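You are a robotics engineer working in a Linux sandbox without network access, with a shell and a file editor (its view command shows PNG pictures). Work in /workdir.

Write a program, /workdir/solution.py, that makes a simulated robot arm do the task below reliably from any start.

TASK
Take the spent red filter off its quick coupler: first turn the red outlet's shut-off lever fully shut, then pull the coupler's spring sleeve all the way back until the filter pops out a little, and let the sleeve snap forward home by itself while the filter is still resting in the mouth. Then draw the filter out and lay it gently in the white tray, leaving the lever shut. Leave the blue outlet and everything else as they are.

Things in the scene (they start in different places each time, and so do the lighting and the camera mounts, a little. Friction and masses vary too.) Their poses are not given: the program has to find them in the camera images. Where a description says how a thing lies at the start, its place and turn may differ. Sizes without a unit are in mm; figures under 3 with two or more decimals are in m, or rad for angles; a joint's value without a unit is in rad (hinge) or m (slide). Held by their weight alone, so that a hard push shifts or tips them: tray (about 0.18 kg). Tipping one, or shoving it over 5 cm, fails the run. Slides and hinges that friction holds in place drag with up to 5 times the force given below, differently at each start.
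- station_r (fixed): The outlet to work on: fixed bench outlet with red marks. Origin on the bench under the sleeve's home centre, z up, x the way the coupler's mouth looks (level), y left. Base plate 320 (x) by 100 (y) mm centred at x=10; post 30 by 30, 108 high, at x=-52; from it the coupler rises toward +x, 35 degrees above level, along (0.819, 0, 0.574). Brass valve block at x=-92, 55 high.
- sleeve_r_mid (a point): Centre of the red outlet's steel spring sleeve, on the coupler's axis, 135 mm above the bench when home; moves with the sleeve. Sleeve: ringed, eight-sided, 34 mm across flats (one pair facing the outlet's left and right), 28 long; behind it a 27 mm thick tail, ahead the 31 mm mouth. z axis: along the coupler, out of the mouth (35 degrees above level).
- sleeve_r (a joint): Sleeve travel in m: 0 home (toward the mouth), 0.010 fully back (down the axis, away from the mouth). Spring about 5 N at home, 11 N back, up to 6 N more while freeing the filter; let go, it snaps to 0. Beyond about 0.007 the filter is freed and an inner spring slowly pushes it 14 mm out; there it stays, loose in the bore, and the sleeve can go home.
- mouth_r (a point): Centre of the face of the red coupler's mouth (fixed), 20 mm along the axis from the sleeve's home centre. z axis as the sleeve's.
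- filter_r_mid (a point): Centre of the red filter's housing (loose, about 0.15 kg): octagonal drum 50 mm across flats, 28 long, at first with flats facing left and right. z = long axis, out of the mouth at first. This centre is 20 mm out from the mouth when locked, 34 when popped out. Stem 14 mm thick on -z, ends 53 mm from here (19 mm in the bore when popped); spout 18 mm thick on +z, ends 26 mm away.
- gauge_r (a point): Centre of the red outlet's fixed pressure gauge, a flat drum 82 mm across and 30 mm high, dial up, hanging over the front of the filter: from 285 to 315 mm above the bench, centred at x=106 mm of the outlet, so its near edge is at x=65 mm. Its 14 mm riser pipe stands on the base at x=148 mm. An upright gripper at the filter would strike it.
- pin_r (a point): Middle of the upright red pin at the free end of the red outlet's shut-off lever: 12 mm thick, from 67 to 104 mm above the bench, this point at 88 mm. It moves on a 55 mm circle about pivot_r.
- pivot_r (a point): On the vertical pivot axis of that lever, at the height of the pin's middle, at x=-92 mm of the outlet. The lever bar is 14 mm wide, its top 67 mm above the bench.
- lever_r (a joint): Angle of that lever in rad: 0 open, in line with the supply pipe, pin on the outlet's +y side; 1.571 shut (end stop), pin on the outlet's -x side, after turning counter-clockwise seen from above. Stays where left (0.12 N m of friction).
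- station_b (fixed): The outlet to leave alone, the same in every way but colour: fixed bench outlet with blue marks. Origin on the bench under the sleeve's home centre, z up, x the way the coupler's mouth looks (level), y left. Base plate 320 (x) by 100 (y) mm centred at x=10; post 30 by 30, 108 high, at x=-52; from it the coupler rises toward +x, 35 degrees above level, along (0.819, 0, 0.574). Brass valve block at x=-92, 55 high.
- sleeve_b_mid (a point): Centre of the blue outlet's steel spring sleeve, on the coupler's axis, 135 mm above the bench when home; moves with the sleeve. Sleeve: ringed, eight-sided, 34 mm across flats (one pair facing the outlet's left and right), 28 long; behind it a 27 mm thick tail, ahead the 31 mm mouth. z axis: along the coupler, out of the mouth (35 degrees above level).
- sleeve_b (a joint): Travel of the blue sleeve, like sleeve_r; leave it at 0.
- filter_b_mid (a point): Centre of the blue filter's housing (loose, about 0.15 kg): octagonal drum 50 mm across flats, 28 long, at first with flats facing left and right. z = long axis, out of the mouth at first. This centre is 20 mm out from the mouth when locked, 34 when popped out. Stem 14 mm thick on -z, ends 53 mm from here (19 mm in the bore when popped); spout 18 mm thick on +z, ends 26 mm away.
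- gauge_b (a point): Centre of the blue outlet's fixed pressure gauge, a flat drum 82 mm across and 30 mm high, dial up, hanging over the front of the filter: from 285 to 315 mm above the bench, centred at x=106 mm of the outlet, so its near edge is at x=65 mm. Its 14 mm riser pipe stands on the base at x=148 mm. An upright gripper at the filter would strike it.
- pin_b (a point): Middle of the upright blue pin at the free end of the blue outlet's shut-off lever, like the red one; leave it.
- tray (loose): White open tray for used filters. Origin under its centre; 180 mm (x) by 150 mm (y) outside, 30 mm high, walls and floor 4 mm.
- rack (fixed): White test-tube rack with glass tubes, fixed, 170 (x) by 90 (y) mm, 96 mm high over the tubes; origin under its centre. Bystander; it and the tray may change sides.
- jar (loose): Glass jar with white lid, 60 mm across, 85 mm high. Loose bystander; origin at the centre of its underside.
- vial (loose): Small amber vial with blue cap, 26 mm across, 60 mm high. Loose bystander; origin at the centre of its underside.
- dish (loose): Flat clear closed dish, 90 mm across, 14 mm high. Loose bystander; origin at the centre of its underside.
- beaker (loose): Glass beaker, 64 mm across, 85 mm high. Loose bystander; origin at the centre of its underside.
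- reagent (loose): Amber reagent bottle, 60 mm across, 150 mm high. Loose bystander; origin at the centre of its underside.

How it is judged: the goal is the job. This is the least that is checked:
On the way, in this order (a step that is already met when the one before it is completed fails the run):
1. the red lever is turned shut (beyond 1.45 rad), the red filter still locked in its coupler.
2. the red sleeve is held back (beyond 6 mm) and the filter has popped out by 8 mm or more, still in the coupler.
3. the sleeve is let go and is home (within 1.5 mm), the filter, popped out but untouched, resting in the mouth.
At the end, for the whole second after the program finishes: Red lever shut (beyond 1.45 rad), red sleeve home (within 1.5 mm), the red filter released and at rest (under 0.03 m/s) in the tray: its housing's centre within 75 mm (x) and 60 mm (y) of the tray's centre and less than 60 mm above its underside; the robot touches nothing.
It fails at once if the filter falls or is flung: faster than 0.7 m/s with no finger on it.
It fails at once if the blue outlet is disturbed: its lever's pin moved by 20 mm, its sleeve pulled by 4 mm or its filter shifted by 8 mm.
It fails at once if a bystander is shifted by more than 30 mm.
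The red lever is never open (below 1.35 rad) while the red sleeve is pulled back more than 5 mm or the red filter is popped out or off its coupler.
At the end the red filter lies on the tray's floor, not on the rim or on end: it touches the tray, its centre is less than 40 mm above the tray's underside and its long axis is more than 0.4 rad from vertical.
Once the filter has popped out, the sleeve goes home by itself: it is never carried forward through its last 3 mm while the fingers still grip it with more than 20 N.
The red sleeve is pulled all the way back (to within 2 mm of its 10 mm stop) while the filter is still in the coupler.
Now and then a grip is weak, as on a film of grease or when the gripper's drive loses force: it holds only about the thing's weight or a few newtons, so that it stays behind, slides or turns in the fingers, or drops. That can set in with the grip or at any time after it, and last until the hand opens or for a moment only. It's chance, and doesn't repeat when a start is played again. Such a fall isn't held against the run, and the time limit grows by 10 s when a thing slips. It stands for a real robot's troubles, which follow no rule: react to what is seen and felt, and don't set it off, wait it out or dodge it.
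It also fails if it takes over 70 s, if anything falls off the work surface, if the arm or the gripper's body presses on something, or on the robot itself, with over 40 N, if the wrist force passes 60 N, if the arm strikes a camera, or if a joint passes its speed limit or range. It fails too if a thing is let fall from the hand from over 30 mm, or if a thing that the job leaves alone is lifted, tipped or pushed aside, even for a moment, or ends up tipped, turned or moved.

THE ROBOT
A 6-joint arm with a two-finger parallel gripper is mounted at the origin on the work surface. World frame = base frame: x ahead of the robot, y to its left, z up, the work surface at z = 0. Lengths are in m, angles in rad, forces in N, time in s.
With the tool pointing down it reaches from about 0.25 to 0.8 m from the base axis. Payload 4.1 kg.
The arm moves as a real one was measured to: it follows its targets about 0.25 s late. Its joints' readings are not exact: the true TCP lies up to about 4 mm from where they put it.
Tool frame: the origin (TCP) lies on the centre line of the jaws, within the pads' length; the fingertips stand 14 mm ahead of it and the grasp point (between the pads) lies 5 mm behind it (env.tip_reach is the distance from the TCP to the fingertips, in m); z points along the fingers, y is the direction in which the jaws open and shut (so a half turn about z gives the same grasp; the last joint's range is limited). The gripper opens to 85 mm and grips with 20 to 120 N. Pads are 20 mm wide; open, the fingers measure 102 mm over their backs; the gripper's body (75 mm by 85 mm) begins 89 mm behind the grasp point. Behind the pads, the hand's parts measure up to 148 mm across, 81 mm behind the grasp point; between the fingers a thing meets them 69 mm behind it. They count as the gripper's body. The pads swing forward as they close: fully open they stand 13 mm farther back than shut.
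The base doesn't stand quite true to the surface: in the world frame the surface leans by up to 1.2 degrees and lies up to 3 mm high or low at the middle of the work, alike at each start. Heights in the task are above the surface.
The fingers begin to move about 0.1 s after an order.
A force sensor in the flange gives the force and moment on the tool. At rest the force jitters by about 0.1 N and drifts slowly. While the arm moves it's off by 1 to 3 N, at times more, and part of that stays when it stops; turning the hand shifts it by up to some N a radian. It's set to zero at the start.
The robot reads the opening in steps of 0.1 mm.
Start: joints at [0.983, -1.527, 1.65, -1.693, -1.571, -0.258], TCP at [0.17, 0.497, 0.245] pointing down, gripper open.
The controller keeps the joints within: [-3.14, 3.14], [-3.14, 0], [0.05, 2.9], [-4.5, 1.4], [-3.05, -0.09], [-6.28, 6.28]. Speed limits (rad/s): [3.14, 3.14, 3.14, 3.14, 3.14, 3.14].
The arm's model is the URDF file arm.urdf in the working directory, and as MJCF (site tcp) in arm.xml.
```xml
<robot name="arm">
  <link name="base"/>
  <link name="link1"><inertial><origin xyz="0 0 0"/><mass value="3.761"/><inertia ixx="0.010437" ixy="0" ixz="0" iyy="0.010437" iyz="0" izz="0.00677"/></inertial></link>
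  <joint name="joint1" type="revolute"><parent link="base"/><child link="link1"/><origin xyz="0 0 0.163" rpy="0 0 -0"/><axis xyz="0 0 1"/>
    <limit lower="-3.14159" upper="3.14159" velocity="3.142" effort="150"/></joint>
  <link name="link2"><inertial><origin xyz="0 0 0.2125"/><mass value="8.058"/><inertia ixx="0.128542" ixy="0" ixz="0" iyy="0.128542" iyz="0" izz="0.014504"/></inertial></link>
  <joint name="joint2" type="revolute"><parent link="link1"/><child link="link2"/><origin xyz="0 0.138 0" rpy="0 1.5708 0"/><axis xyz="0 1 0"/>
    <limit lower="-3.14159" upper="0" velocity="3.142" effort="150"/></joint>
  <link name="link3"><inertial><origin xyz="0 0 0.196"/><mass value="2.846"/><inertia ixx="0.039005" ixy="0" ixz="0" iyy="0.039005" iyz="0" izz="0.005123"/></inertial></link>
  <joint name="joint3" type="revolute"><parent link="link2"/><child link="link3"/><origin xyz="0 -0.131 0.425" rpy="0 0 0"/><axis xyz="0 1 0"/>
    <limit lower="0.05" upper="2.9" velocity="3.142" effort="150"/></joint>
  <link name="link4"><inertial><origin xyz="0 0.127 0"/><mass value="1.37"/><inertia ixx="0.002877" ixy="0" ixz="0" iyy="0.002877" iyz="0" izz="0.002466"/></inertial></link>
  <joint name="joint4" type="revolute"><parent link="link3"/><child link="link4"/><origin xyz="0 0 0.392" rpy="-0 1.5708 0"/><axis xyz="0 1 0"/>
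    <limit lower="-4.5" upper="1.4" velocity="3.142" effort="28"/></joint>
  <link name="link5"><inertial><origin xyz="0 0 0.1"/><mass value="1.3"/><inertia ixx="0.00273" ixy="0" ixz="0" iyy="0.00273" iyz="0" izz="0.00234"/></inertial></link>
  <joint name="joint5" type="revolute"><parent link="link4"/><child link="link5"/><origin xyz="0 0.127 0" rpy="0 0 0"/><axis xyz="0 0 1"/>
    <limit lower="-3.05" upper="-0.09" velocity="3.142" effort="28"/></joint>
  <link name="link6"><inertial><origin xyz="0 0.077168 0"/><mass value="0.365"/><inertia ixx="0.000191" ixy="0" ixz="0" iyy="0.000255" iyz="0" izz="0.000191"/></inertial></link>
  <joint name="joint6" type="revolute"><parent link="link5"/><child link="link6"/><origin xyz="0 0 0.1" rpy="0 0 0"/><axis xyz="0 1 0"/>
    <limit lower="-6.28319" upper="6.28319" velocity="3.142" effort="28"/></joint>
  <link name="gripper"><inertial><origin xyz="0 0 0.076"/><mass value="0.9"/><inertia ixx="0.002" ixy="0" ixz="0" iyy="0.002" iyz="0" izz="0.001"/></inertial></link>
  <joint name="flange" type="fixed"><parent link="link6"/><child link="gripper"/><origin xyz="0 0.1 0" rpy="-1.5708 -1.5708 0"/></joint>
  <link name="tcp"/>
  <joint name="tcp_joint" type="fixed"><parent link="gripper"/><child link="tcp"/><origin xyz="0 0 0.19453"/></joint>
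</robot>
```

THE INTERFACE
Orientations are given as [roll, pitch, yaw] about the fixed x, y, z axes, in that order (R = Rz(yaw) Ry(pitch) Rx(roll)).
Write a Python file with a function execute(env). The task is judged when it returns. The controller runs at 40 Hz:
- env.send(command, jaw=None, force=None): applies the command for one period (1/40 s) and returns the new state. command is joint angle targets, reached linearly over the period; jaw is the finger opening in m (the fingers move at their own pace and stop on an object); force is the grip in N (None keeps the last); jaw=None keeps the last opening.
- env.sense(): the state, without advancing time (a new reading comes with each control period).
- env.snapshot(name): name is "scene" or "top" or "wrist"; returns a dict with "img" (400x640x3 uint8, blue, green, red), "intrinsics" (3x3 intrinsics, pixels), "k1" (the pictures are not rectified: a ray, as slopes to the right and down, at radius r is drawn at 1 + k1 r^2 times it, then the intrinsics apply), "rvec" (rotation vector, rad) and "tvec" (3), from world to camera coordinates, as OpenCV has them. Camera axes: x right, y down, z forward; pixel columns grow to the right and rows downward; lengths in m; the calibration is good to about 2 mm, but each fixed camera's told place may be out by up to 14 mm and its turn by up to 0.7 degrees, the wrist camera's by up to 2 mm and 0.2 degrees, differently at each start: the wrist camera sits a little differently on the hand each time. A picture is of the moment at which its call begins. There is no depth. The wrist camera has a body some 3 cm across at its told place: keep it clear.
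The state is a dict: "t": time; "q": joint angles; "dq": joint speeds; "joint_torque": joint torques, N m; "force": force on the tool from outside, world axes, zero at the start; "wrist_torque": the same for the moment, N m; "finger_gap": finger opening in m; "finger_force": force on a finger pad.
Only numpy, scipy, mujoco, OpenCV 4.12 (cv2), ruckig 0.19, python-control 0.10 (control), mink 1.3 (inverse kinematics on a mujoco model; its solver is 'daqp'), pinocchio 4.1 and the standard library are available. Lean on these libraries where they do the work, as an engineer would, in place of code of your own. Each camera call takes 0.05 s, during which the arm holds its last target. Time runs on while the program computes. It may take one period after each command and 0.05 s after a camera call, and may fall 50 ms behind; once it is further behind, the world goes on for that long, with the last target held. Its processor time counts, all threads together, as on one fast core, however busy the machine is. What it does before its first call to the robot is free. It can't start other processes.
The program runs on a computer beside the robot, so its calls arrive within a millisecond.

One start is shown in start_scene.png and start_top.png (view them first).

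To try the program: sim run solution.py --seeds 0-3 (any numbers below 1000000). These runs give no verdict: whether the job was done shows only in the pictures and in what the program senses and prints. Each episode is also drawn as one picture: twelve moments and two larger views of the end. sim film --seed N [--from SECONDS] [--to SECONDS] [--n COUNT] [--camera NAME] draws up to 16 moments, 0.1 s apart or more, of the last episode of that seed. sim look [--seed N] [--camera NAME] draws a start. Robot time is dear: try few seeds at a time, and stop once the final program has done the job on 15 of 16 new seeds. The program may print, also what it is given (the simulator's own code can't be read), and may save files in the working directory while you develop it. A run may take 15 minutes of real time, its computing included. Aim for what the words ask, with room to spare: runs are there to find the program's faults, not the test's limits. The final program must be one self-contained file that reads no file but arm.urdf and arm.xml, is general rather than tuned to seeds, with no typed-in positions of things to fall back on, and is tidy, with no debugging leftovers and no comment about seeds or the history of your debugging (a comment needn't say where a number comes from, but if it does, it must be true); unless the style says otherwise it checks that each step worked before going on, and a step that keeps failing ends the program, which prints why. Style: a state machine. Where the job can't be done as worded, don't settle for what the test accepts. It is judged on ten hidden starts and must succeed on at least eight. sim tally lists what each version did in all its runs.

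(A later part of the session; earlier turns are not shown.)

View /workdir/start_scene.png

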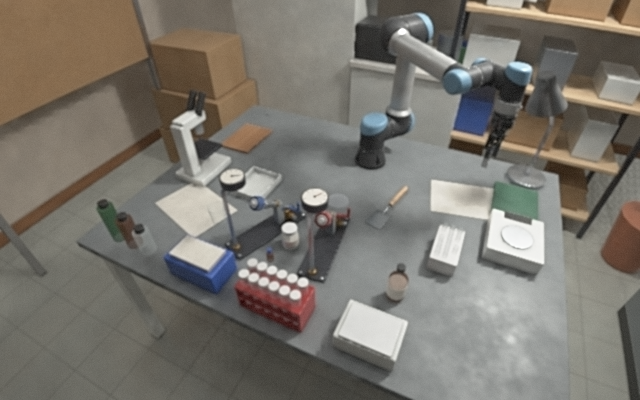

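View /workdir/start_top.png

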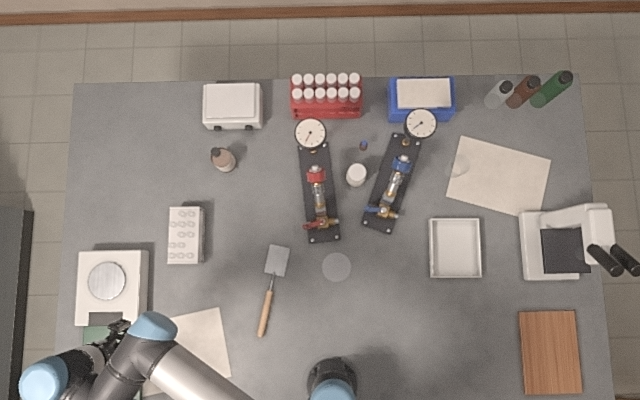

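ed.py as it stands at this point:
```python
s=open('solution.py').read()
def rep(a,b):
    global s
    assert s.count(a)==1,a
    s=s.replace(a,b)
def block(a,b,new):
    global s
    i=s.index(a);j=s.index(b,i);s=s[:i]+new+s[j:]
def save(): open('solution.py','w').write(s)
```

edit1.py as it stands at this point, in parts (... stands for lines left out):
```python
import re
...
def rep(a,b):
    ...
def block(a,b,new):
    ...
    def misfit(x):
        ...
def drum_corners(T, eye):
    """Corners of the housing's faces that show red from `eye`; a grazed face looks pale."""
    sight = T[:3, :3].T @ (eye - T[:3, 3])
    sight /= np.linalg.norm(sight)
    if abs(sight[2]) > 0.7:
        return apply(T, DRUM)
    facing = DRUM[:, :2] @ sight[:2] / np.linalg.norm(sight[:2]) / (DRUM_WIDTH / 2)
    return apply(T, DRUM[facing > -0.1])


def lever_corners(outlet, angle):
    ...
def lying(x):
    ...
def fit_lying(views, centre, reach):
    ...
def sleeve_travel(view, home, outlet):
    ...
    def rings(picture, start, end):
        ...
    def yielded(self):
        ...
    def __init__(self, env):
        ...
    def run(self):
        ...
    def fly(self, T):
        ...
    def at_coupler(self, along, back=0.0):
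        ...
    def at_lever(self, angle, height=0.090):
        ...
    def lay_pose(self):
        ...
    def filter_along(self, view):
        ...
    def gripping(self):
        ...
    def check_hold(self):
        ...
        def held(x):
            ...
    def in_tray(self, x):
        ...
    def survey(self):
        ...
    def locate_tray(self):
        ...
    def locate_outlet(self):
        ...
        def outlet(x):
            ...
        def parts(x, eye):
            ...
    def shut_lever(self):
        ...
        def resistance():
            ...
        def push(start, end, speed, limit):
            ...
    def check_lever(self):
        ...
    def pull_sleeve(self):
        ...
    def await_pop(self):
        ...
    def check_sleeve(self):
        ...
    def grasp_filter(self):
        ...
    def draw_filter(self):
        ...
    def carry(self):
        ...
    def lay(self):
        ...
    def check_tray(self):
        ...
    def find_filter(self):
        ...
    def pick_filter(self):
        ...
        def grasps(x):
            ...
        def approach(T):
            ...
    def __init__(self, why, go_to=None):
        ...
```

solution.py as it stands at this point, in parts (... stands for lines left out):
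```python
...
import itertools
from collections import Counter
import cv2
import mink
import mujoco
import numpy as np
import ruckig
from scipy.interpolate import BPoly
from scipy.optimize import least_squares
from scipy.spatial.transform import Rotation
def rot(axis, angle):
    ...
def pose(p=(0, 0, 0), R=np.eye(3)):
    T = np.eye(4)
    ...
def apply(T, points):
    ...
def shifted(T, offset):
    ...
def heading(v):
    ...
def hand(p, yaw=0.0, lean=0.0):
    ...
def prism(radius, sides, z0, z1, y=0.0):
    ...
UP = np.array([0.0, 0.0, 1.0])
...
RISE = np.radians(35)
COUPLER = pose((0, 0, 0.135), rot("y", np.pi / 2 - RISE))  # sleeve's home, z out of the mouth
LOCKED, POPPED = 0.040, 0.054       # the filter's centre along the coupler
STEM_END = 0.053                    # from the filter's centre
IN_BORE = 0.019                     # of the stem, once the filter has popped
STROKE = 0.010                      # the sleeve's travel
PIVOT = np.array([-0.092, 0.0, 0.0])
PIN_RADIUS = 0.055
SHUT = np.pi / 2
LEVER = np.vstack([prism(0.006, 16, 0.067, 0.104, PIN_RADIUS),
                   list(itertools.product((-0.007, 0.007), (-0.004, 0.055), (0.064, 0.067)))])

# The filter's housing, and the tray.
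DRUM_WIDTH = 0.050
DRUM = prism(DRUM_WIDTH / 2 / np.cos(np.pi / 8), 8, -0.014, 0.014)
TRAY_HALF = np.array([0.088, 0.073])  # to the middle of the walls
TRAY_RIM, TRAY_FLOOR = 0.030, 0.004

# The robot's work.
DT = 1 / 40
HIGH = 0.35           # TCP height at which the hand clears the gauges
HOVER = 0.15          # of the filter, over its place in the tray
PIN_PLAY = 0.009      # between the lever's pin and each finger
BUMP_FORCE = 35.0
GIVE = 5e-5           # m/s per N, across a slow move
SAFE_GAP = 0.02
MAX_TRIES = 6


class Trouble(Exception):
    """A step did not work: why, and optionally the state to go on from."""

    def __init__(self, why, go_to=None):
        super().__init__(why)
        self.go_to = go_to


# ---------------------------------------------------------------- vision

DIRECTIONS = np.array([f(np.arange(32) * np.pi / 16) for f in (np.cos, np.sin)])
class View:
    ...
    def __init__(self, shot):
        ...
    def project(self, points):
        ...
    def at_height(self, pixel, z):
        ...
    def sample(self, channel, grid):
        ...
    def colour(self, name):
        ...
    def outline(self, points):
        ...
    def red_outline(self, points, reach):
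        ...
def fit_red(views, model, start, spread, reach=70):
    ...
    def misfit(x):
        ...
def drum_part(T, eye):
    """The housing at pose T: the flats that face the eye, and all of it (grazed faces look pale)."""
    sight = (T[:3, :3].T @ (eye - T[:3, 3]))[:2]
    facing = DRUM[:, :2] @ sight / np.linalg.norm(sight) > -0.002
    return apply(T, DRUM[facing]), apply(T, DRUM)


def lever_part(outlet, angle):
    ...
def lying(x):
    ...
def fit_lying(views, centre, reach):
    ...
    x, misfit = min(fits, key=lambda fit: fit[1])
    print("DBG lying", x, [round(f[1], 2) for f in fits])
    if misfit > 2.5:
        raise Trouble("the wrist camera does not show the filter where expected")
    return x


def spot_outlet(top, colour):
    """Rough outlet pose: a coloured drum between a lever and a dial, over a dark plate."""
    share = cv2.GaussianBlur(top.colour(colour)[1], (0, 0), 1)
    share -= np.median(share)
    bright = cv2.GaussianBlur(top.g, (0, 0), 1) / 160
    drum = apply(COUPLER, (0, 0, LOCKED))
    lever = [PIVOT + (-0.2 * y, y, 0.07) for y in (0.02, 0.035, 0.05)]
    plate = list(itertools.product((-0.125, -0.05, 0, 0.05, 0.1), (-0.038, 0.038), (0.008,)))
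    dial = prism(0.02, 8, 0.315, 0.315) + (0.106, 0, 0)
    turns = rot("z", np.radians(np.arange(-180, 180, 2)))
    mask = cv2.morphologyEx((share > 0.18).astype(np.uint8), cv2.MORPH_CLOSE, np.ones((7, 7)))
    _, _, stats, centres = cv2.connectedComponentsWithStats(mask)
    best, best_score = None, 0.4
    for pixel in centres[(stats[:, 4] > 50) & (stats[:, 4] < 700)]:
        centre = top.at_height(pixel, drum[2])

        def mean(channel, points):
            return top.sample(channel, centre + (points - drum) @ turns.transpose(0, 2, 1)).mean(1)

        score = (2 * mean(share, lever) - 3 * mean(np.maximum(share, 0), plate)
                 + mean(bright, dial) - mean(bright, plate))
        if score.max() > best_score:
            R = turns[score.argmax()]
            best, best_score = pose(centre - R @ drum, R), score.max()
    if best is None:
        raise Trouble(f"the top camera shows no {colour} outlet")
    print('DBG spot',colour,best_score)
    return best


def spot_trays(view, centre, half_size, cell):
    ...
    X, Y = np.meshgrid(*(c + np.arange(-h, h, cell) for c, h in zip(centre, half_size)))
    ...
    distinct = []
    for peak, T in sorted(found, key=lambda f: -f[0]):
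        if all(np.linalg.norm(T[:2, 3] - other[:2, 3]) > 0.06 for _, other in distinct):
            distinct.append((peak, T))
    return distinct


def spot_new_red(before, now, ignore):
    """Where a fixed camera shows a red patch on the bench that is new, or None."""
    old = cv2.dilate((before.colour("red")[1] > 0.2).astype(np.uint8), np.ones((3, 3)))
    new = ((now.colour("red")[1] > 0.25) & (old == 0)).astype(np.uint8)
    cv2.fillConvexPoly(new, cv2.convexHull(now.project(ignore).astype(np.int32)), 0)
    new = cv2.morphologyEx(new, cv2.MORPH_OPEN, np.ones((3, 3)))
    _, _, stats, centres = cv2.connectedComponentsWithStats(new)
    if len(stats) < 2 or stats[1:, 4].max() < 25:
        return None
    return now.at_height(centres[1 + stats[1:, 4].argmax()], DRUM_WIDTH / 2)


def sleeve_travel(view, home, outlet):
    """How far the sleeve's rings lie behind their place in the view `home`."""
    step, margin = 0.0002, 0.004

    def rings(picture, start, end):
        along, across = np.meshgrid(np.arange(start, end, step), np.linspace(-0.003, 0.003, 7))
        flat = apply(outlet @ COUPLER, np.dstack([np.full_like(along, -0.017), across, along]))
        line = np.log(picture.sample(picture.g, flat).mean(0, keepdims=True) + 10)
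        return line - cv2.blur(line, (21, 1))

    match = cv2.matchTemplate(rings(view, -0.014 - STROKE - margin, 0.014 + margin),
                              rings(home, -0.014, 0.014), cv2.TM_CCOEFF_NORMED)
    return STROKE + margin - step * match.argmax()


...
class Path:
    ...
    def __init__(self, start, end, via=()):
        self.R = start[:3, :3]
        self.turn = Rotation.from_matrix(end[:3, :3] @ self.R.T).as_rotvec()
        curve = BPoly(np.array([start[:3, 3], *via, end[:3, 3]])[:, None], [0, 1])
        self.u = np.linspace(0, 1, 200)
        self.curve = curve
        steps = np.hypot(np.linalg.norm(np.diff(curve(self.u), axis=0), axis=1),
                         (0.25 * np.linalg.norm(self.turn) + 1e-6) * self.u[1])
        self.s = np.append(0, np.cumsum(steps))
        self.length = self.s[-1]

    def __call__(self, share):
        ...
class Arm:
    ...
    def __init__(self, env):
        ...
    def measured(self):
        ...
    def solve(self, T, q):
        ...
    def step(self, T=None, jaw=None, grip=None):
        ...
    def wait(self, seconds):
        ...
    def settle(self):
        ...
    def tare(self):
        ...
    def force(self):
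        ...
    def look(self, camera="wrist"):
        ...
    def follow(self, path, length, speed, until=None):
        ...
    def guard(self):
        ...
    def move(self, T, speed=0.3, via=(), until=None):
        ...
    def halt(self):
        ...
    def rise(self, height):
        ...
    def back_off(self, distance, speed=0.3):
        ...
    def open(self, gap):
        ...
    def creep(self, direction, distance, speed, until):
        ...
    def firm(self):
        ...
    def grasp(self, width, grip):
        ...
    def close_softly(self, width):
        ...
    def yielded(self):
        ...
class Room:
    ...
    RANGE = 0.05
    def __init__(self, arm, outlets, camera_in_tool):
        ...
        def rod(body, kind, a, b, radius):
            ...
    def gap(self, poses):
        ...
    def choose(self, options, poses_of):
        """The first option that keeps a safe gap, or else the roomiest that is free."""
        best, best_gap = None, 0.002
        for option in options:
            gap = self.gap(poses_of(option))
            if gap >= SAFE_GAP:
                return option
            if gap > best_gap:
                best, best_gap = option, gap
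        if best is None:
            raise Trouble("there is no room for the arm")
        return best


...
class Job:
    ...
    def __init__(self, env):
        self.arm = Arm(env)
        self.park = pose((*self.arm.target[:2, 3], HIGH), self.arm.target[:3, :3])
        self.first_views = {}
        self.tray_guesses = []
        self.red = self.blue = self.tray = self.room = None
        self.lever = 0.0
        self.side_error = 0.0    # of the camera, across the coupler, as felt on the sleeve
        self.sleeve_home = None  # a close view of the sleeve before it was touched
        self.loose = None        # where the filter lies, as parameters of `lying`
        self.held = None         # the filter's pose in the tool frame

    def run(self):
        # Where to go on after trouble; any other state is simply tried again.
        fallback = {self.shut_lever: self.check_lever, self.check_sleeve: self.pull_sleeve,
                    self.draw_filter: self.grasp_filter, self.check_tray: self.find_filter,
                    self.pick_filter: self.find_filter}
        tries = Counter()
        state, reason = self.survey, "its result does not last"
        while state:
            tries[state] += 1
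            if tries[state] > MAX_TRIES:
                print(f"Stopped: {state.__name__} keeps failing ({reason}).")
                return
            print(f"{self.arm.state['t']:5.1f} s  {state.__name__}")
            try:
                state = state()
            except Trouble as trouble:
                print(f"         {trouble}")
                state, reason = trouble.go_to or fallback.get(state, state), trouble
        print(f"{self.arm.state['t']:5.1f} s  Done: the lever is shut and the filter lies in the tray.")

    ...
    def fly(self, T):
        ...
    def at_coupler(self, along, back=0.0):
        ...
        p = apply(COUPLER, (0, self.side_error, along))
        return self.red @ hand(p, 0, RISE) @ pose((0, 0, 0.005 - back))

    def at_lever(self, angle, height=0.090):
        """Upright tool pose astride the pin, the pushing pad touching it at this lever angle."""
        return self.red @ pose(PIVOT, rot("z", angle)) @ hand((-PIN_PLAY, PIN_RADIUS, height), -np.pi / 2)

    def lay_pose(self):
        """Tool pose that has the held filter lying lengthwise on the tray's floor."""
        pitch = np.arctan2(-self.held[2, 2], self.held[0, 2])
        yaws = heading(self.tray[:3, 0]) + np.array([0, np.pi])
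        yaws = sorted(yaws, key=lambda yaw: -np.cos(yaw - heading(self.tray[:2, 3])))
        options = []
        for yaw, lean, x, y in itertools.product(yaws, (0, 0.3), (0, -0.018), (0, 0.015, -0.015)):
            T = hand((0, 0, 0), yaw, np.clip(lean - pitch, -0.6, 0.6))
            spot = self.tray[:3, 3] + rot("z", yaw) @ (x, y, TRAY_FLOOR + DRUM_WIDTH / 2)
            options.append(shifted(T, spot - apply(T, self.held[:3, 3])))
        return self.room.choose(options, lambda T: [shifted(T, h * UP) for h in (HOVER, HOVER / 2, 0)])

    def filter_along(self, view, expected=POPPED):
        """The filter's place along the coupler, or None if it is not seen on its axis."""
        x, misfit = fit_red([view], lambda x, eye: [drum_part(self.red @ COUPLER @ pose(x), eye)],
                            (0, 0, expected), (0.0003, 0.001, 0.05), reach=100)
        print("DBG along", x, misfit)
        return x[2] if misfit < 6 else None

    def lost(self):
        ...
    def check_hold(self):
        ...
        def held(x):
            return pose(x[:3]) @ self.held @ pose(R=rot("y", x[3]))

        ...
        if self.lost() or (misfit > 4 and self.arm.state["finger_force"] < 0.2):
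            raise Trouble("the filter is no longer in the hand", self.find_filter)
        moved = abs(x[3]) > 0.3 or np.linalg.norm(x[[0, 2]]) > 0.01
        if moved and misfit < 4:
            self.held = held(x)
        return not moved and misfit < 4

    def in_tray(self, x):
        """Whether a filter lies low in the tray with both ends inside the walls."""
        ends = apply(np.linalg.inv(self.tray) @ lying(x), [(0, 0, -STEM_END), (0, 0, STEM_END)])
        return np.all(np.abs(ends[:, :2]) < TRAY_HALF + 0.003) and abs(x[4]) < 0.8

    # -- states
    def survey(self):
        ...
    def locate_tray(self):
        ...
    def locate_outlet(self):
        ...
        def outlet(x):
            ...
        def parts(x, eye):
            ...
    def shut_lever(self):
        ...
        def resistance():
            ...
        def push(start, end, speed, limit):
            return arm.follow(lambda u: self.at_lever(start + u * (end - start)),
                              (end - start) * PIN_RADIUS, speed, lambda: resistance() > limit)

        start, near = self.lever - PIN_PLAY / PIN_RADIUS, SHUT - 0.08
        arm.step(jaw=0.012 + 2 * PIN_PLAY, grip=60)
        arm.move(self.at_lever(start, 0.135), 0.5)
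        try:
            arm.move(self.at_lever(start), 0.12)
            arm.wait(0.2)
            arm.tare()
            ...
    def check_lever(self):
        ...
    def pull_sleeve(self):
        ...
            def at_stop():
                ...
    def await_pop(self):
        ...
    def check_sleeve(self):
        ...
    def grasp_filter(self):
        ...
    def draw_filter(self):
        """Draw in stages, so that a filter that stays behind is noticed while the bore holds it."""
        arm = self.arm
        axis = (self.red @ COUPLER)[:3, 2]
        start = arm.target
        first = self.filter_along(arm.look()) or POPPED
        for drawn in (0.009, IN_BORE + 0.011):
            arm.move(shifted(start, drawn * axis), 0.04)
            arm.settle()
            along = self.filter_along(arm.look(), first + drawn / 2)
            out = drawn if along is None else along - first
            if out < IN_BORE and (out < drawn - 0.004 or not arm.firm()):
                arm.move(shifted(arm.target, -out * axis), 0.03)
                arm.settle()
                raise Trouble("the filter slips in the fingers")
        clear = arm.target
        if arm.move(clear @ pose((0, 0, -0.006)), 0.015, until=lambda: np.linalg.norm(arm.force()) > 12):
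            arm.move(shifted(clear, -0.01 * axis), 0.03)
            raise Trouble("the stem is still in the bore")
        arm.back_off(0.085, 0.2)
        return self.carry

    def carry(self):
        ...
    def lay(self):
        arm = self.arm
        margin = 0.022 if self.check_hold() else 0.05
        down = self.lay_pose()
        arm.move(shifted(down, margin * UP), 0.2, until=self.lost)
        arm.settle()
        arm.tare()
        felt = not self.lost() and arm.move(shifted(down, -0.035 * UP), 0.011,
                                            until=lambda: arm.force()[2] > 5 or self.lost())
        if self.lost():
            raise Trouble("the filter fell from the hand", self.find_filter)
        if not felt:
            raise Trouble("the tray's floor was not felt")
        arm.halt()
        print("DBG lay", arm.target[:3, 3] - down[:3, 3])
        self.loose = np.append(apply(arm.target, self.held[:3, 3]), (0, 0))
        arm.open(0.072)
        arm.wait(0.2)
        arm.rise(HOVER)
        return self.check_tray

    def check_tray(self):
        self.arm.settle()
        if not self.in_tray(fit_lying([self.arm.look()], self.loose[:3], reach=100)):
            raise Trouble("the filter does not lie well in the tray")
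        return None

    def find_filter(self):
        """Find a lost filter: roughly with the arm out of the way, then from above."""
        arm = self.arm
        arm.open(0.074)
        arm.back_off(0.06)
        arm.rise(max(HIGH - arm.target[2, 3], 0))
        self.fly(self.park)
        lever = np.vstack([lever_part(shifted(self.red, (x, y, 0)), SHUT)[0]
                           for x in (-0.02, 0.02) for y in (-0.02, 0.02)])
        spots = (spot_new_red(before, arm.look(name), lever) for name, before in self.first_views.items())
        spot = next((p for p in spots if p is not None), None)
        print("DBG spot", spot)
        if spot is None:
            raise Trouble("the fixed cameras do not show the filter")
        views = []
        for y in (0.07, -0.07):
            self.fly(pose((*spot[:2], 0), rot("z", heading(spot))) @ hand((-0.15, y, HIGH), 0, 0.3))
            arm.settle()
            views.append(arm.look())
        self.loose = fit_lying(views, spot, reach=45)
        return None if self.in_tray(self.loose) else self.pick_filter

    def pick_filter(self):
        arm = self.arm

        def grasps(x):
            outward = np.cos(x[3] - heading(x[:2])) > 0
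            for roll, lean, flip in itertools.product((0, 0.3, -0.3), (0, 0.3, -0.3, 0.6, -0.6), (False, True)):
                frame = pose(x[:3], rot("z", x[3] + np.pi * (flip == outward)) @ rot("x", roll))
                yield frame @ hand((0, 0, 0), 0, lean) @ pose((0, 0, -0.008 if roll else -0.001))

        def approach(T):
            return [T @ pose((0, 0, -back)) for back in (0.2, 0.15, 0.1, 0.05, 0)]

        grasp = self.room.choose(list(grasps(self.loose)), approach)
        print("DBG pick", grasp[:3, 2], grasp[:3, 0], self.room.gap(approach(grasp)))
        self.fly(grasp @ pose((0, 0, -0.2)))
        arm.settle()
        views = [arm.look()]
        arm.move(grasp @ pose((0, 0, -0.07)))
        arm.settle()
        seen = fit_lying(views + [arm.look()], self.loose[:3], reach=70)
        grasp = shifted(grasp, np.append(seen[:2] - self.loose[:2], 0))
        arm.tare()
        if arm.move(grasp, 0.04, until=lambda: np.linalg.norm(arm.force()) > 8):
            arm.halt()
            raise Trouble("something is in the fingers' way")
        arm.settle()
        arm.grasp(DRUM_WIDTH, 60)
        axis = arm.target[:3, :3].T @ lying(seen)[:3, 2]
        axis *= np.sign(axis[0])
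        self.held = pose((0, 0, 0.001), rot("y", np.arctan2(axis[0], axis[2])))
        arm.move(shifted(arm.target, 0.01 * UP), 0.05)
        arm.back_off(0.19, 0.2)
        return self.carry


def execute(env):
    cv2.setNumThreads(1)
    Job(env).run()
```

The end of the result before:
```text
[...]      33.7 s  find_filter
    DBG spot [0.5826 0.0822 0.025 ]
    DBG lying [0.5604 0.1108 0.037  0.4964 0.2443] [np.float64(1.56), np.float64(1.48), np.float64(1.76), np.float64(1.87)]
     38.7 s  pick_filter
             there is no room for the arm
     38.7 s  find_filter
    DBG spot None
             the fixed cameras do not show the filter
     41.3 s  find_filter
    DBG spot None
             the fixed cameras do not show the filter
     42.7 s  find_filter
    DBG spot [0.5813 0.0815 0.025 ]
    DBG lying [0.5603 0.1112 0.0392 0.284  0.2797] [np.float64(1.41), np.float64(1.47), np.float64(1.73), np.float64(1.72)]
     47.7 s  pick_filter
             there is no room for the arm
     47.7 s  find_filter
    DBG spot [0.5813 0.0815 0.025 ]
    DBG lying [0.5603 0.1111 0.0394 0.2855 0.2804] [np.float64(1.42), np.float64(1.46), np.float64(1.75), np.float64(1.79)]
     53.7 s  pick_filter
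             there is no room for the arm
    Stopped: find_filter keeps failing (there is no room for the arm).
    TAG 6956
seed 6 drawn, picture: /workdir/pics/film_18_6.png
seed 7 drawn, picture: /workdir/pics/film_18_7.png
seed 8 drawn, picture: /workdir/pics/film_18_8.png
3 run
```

```bash
cd /workdir; cat > t5.py <<'E'
import pickle,sys,cv2,numpy as np
R=[]
for f in ('7395','2194','6956'):
    try: D=pickle.load(open(f'd/r_{f}.pk','rb'))
    except: continue
    S=D['shots'];print(f,[(s[0],round(s[1]['t'],1)) for s in S[-8:]])
    R.append(np.hstack([s[2]['img'] for s in S[-3:]]))
cv2.imwrite('m.png',np.vstack(R))
E
python3 t5.py; sim film --seed 7 --from 28 --to 38.2 --n 12 --camera wrist;  sim film --seed 8 --from 29.3 --to 31.5 --n 12 --camera scene
```

View /workdir/m.png

View /workdir/pics/film_18_7.png

```text
7395 [('wrist', 26.9), ('wrist', 27.8), ('wrist', 29.1), ('wrist', 30.7), ('wrist', 33.3), ('top', 39.6), ('wrist', 42.3), ('wrist', 43.8)]
2194 [('wrist', 22.7), ('wrist', 25.7), ('wrist', 27.0), ('wrist', 28.0), ('wrist', 29.4), ('wrist', 31.0), ('wrist', 33.5), ('wrist', 38.8)]
6956 [('top', 42.7), ('scene', 42.8), ('top', 44.1), ('wrist', 46.2), ('wrist', 47.7), ('top', 50.2), ('wrist', 52.2), ('wrist', 53.7)]
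picture: /workdir/pics/part_0_7.png
picture: /workdir/pics/part_1_8.png
```

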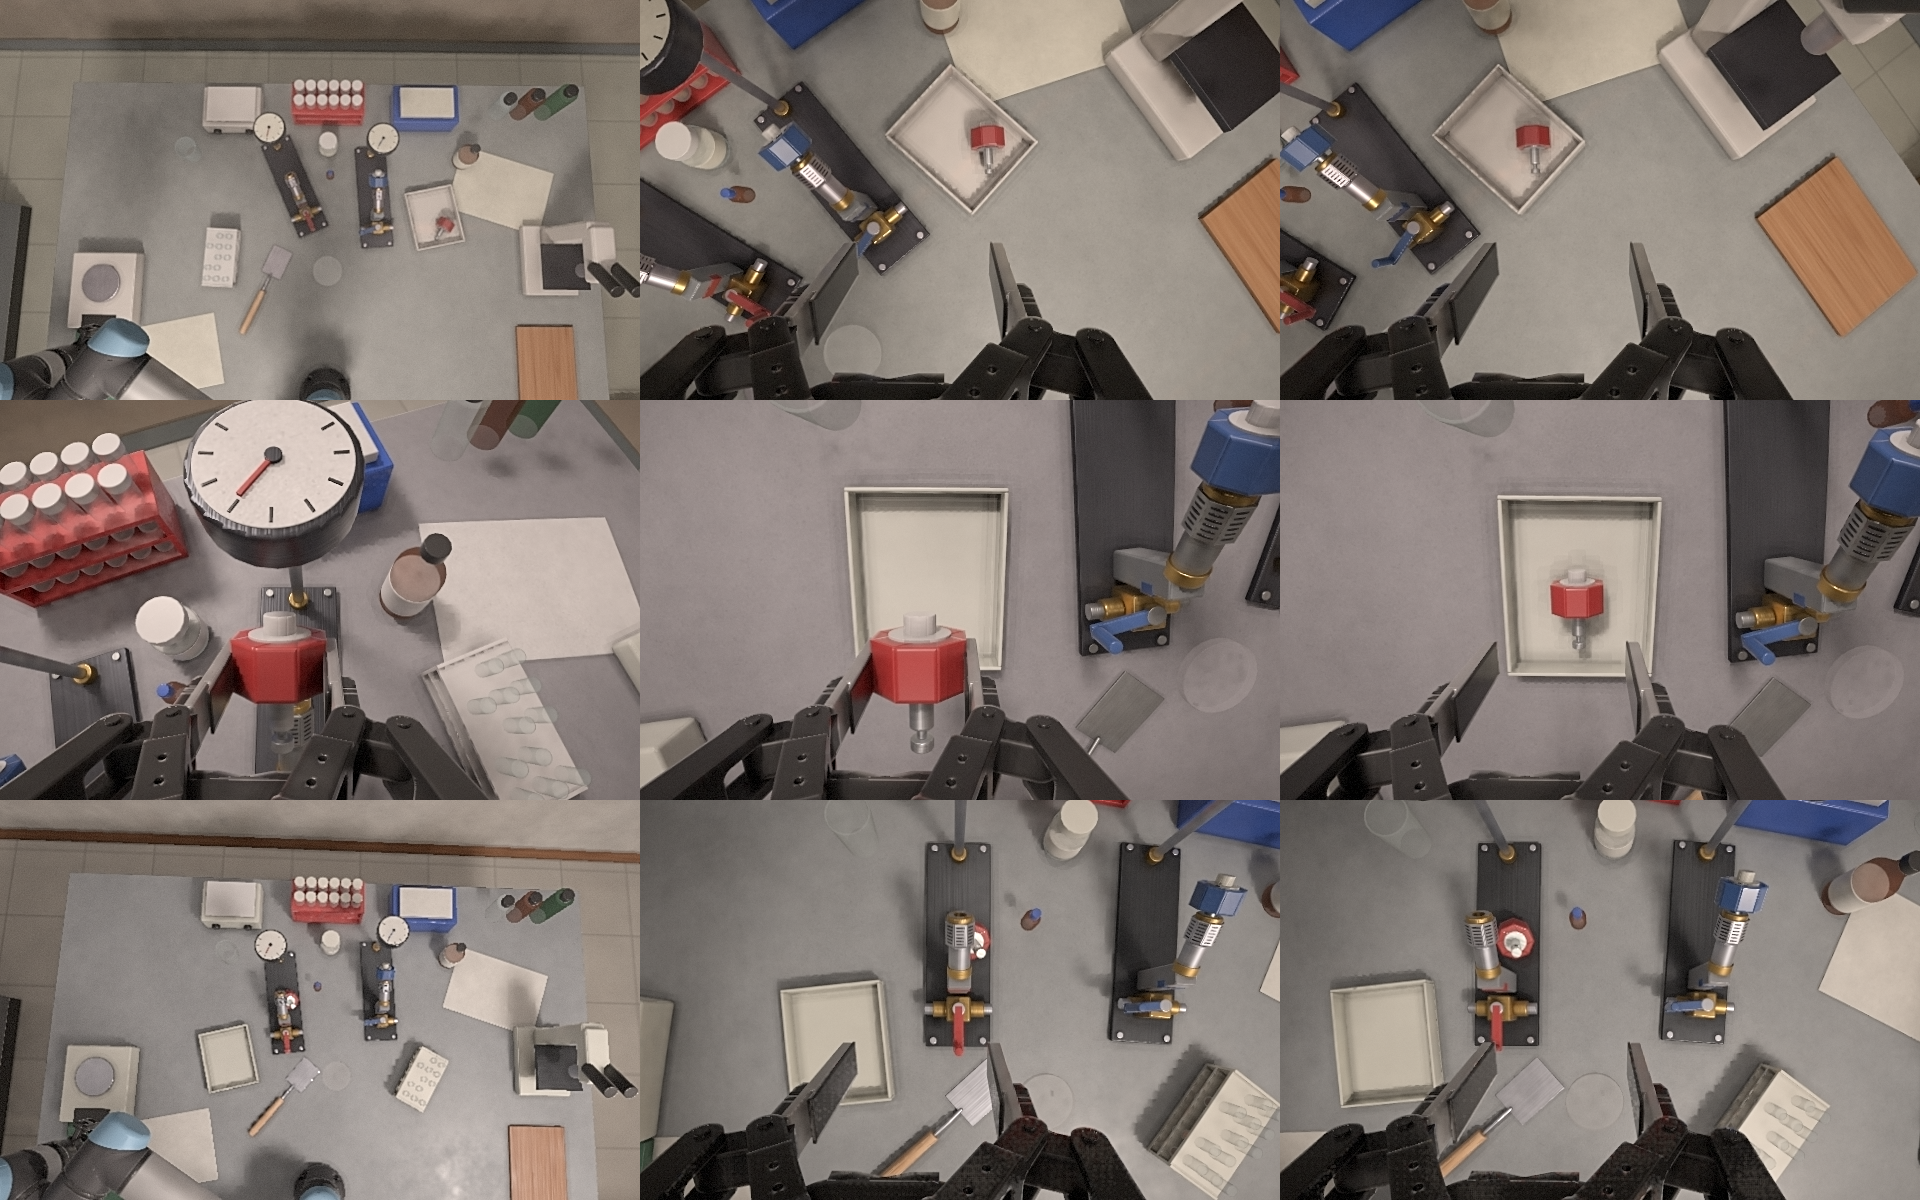

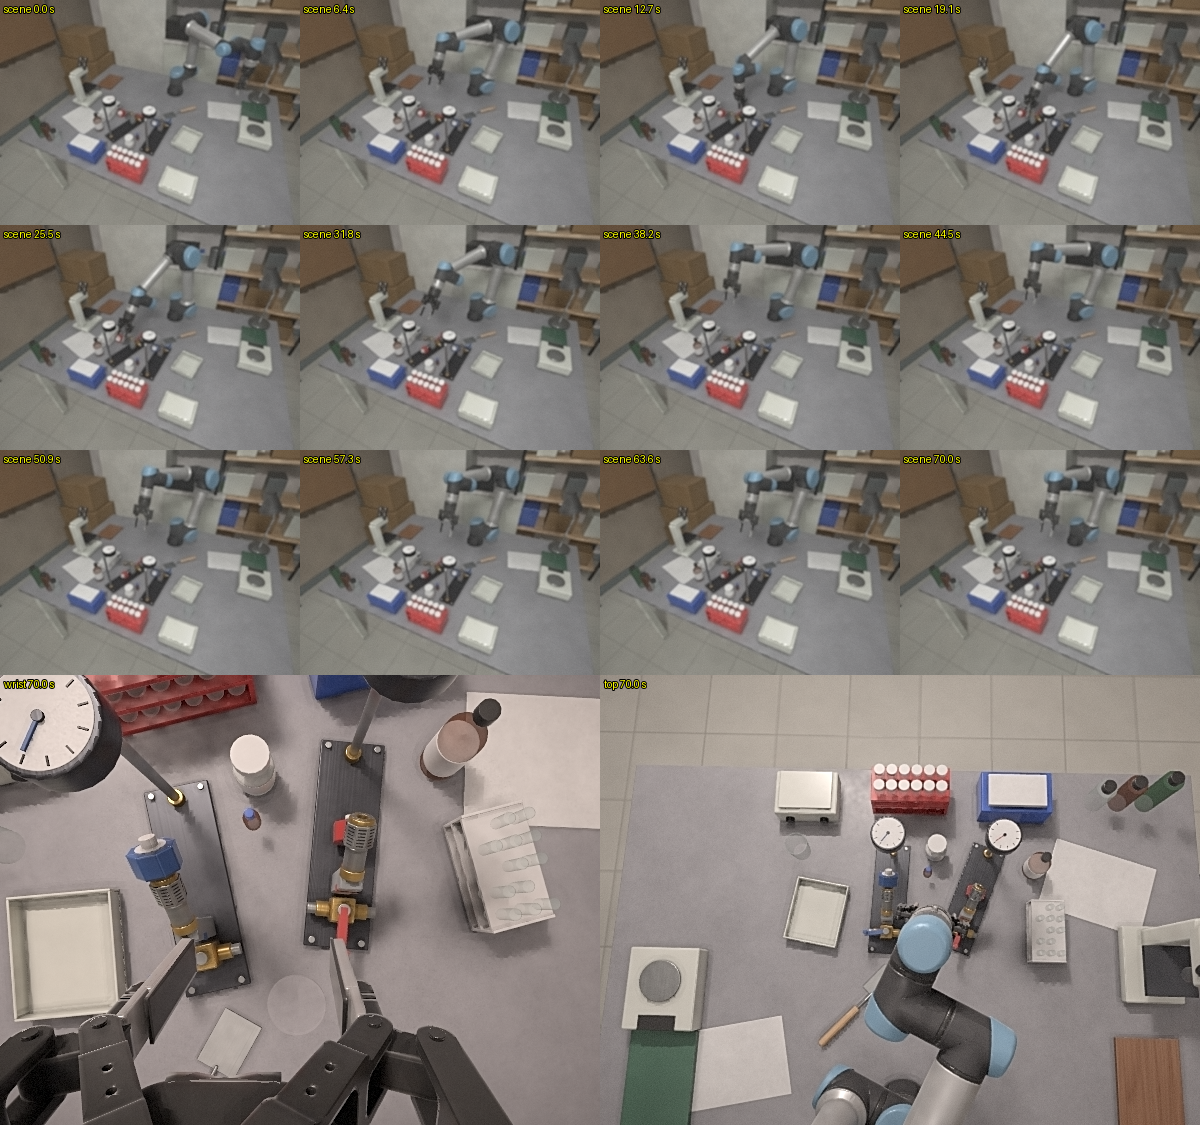

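```bash
cd /workdir; python3 - <<'E'
from ed import *
rep('''    sight = (T[:3, :3].T @ (eye - T[:3, 3]))[:2]
    facing = DRUM[:, :2] @ sight / np.linalg.norm(sight) > -0.002
    return apply(T, DRUM[facing]), apply(T, DRUM)''','''    sight = T[:3, :3].T @ (eye - T[:3, 3])
    sideways = np.linalg.norm(sight[:2])
    facing = DRUM[:, :2] @ sight[:2] > -0.002 * sideways
    return apply(T, DRUM[facing | (abs(sight[2]) > sideways)]), apply(T, DRUM)''')
block("def lying","def spot_outlet",'''def loose_pose(x):
    """Pose of a loose filter from its centre, and the heading and dip of its axis."""
    return pose(x[:3], rot("z", x[3]) @ rot("y", np.pi / 2 + x[4]))


def fit_loose(views, starts, reach=70):
    """The best fit of a loose filter (see `loose_pose`) from several starts, with its misfit."""
    fits = [fit_red(views, lambda x, eye: [drum_part(loose_pose(x), eye)], start,
                    (0.05, 0.05, 0.01, 2.0, 0.15), reach) for start in starts]
    print("DBG loose", min(fits, key=lambda fit: fit[1])[0], [round(float(f[1]), 2) for f in fits])
    return min(fits, key=lambda fit: fit[1])


def ways_to_rest(centre):
    """Starts for `fit_loose`: lying at three headings, and standing on end."""
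    return [(*centre, yaw, 0) for yaw in (0, np.pi / 3, -np.pi / 3)] + [(*centre, 0, np.pi / 2)]


''')
block("def spot_new_red","def sleeve_travel",'''def spot_new_red(before, now, outlet):
    """Where a fixed camera shows a red patch, other than the lever, that was not there at first."""
    def blank(mask, points):
        outline = cv2.convexHull(now.project(points).astype(np.int32))
        cv2.fillConvexPoly(mask, outline, 0)
        cv2.polylines(mask, [outline], True, 0, thickness=14)

    old = cv2.dilate((before.colour("red")[1] > 0.2).astype(np.uint8), np.ones((3, 3)))
    blank(old, apply(outlet @ COUPLER @ pose((0, 0, LOCKED)), DRUM))
    new = ((now.colour("red")[1] > 0.22) & (old == 0)).astype(np.uint8)
    blank(new, lever_part(outlet, SHUT)[0])
    new = cv2.morphologyEx(new, cv2.MORPH_OPEN, np.ones((2, 2)))
    _, _, stats, centres = cv2.connectedComponentsWithStats(new)
    if len(stats) < 2 or stats[1:, 4].max() < 25:
        return None
    return now.at_height(centres[1 + stats[1:, 4].argmax()], DRUM_WIDTH / 2)


''')
rep("(0.25 * np.linalg.norm(self.turn)","(0.32 * np.linalg.norm(self.turn)")
rep("MAX_TRIES = 6","MAX_TRIES = 4")
rep("DRUM_WIDTH = 0.050\n","DRUM_WIDTH, DRUM_LENGTH = 0.050, 0.028\n")
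rep("8, -0.014, 0.014)","8, -DRUM_LENGTH / 2, DRUM_LENGTH / 2)")
rep("as parameters of `lying`\n","as parameters of `loose_pose`\n        self.loose_views = []    # the pictures that say so\n")
block("    def lay_pose","        return self.room.choose(options",'''    def lay_pose(self):
        """Tool pose that has the held filter lying lengthwise on the tray's floor."""
        axis = self.held[:3, 2]
        crosswise = abs(axis[1]) > 0.7
        pitch = 0.0 if crosswise else np.arctan(-axis[2] / axis[0])
        yaws = heading(self.tray[:3, 0]) + np.array([0, np.pi]) + crosswise * np.pi / 2
        camera_heading = heading(self.tray[:2, 3]) + np.pi * (pitch > 0.3)  # keeps the wrist near
        yaws = sorted(yaws, key=lambda yaw: -np.cos(yaw - camera_heading))
        options = []
        for yaw, lean, x, y in itertools.product(yaws, (0, 0.3), (0, -0.018, 0.018), (0, 0.015, -0.015)):
            T = hand((0, 0, 0), yaw, np.clip(lean - pitch, -0.6, 0.6))
            spot = apply(self.tray, (x, y, TRAY_FLOOR + DRUM_WIDTH / 2))
            options.append(shifted(T, spot - apply(T, self.held[:3, 3])))
''')
rep("return pose(x[:3]) @ self.held @ pose(R=rot(\"y\", x[3]))","return pose(self.held[:3, 3] + x[:3], rot(\"y\", x[3]) @ self.held[:3, :3])")
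rep("@ lying(x), [","@ loose_pose(x), [")
rep("        if arm.move(clear @ pose((0, 0, -0.006)), 0.015, until=lambda: np.linalg.norm(arm.force()) > 12):\n",
"        seen_clear = along is not None and out > IN_BORE + 0.006\n        if not seen_clear and arm.move(clear @ pose((0, 0, -0.006)), 0.015,\n                                       until=lambda: np.linalg.norm(arm.force()) > 12):\n")
rep("arm.back_off(0.085, 0.2)","arm.back_off(0.08, 0.25)")
rep("        self.loose = np.append(apply(arm.target, self.held[:3, 3]), (0, 0))\n        arm.open(0.072)","        arm.open(max(arm.state[\"finger_gap\"], DRUM_LENGTH) + 0.024)")
rep("        arm.wait(0.2)\n        arm.rise(HOVER)","        self.let_go()\n        arm.wait(0.2)\n        arm.rise(HOVER)")
rep("    def in_tray",'''    def let_go(self):
        """Note that the filter is out of the hand, most likely on the bench below it."""
        if self.held is not None:
            below = apply(self.arm.measured(), self.held[:3, 3])[:2]
            self.loose, self.held = np.array([*below, DRUM_WIDTH / 2, 0, 0]), None

    def grasps(self):
        """Ways to take the loose filter, best first, as (tool pose, width between the pads)."""
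        centre, yaw, dip = self.loose[:3], self.loose[3], self.loose[4]

        def outward(turns):
            return sorted(yaw + turns, key=lambda a: -np.cos(a - heading(centre)))

        if abs(dip) > 0.8:
            return [(hand(centre, a, lean), DRUM_WIDTH)
                    for lean in (0.8, 1.0) for a in outward(np.arange(8) * np.pi / 4)]
        by_flats = [(hand(centre, a, lean) @ pose((0, 0, -0.001)), DRUM_WIDTH)
                    for lean in (0, 0.3, 0.6, -0.3) for a in outward(np.array([0, np.pi]))]
        # By the end faces the fingertips stop short of the stem and the spout.
        by_ends = [(hand(centre, a, lean) @ pose((0, 0, -0.026)), DRUM_LENGTH)
                   for lean in (0, 0.4, 0.8, 1.0) for a in outward(np.array([1, -1]) * np.pi / 2)]
        return by_flats + by_ends

    def in_tray''')
block("    def check_tray","def execute",'''    def check_tray(self):
        self.arm.settle()
        x, misfit = fit_loose([self.arm.look()], ways_to_rest(self.loose[:3]), reach=100)
        if misfit > 2 or not self.in_tray(x):
            raise Trouble("the filter is not seen lying well in the tray")
        return None

    def find_filter(self):
        """Find a lost filter: roughly with the arm out of the way, then from three sides."""
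        arm = self.arm
        self.let_go()
        arm.open(0.074)
        if arm.target[2, 3] < HIGH - 0.01:
            arm.back_off(max(0.06, 0.22 - arm.target[2, 3]))
            arm.rise(max(HIGH - arm.target[2, 3], 0))
        self.fly(self.park)
        spots = (spot_new_red(before, arm.look(name), self.red) for name, before in self.first_views.items())
        spot = next((p for p in spots if p is not None), self.loose[:3])
        print("DBG spot", spot)
        views = []
        for turn, back, lean in ((-1.0, 0.24, 0.45), (0, 0.09, 0.15), (1.0, 0.24, 0.45)):
            self.fly(pose((*spot[:2], 0), rot("z", heading(spot) + turn)) @ hand((-back, 0, HIGH), 0, lean))
            arm.settle()
            views.append(arm.look())
        # Something may hide it from one side, so the two pictures that agree best are kept.
        fits = [(*fit_loose(pair, ways_to_rest(spot), reach=50), pair)
                for pair in itertools.combinations(views, 2)]
        x, misfit, pair = min(fits, key=lambda fit: fit[1])
        if misfit > 2:
            raise Trouble("the cameras do not show the filter")
        self.loose, self.loose_views = x, list(pair)
        return None if self.in_tray(x) else self.pick_filter

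    def pick_filter(self):
        arm = self.arm

        def approach(option):
            line = [option[0] @ pose((0, 0, -back)) for back in (0.18, 0.135, 0.09, 0.045, 0)]
            return [shifted(line[0], h * UP) for h in (0.14, 0.07)] + line

        grasp, width = self.room.choose(self.grasps(), approach)
        print("DBG pick", grasp[:3, 2], grasp[:3, 0], width, self.room.gap(approach((grasp, 0))))
        arm.step(jaw=width + 0.024)
        self.fly(grasp @ pose((0, 0, -0.18)))
        arm.move(grasp @ pose((0, 0, -0.06)), 0.2)
        arm.settle()
        x, misfit = fit_loose(self.loose_views + [arm.look()], [self.loose])
        if misfit < 2:
            grasp, self.loose = shifted(grasp, (x[:3] - self.loose[:3]) * (1, 1, 0)), x
        arm.tare()
        if arm.move(grasp, 0.04, until=lambda: np.linalg.norm(arm.force()) > 8):
            arm.halt()
            raise Trouble("something is in the fingers' way")
        arm.settle()
        arm.grasp(width, 60)
        self.held = np.linalg.inv(grasp) @ loose_pose(self.loose)
        arm.move(shifted(arm.target, 0.008 * UP), 0.05)
        arm.back_off(0.18, 0.2)
        arm.rise(max(0.24 - arm.target[2, 3], 0))
        return self.carry


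''')
rep('raise Trouble("there is no room for the arm")','raise Trouble("there is no room for the arm", NOWHERE)')
rep('''        self.go_to = go_to
''','''        self.go_to = go_to


NOWHERE = object()  # as `go_to`: trying again cannot help
''')
rep('''                print(f"         {trouble}")
''','''                if trouble.go_to is NOWHERE:
                    print(f"Stopped in {state.__name__}: {trouble}.")
                    return
                print(f"         {trouble}")
''')
save()
E
cat > t6.py <<'E'
import pickle
from solution import *
np.set_printoptions(precision=3,suppress=True,linewidth=170)
D=pickle.load(open('d/r_6956.pk','rb'))
class E:
    def sense(s): return D['log'][-1][0]
j=Job(E());j.red=D['red'];j.blue=D['blue'];j.room=Room(j.arm,[(j.red,.02),(j.blue,.066)],np.array([.083,.018,-.174]))
def approach(option):
    line = [option[0] @ pose((0, 0, -back)) for back in (0.18, 0.135, 0.09, 0.045, 0)]
    return [shifted(line[0], h * UP) for h in (0.14, 0.07)] + line
import time
for dip,yaw in ((0,0),(0,.8),(0,1.57),(1.57,0)):
  print(dip,yaw)
  for x in (0,.02,.05,.08,.11):
    row=[]
    for y in (-.06,-.03,0,.03,.06):
        j.loose=np.r_[apply(j.red,(x,y,.033)),heading(j.red[:3,0])+yaw,dip]
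        t=time.time();row.append(round(max(j.room.gap(approach(o)) for o in j.grasps())*1e3))
    print(x,row,round(time.time()-t,2))
S=D['shots'];V=[View(s[2]) for s in S]
for i,s in enumerate(S):
    if i>1 and s[0]!='wrist': print(s[0],spot_new_red(V[s[0]=='scene'],V[i],j.red))
fit_loose(V[-2:],ways_to_rest((.58,.08,.025)),50);fit_loose(V[-1:],ways_to_rest((.58,.08,.025)),50)
E
python3 t6.py
```

```text
0 0
0 [28, 18, -5, 22, 32] 0.08
0.02 [40, 21, 10, 31, 49] 0.08
0.05 [24, 28, 37, 50, 50] 0.07
0.08 [16, 9, 20, 42, 50] 0.07
0.11 [18, -7, 2, 16, 4] 0.07
0 0.8
0 [30, 7, -22, -10, 16] 0.1
0.02 [22, 4, -22, -1, 24] 0.08
0.05 [16, -13, -17, 12, 33] 0.07
0.08 [22, -3, -9, 17, 46] 0.06
0.11 [31, 7, 3, 25, 41] 0.07
0 1.57
0 [22, 2, -15, 2, 22] 0.06
0.02 [34, 15, 0, 15, 38] 0.06
0.05 [41, 16, 12, 40, 43] 0.07
0.08 [32, 21, 10, 21, 23] 0.07
0.11 [20, 10, -17, 3, -3] 0.07
1.57 0
0 [22, 1, -17, 1, 23] 0.06
0.02 [17, 11, 2, 15, 37] 0.06
0.05 [24, 18, 30, 40, 50] 0.06
0.08 [31, 16, 11, 25, 48] 0.07
0.11 [40, 29, 2, 17, 40] 0.06
top [0.579 0.084 0.025]
scene [0.574 0.118 0.025]
top [0.58  0.084 0.025]
top [0.579 0.084 0.025]
scene [0.575 0.118 0.025]
top [0.579 0.084 0.025]
scene [0.573 0.118 0.025]
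top [0.579 0.084 0.025]
top [0.58  0.084 0.025]
DBG loose [0.56  0.111 0.038 0.443 0.253] [1.61, 1.46, 1.66, 1.86]
DBG loose [ 0.563  0.113  0.036 -1.396 -0.308] [0.7, 0.64, 0.61, 0.63]
```

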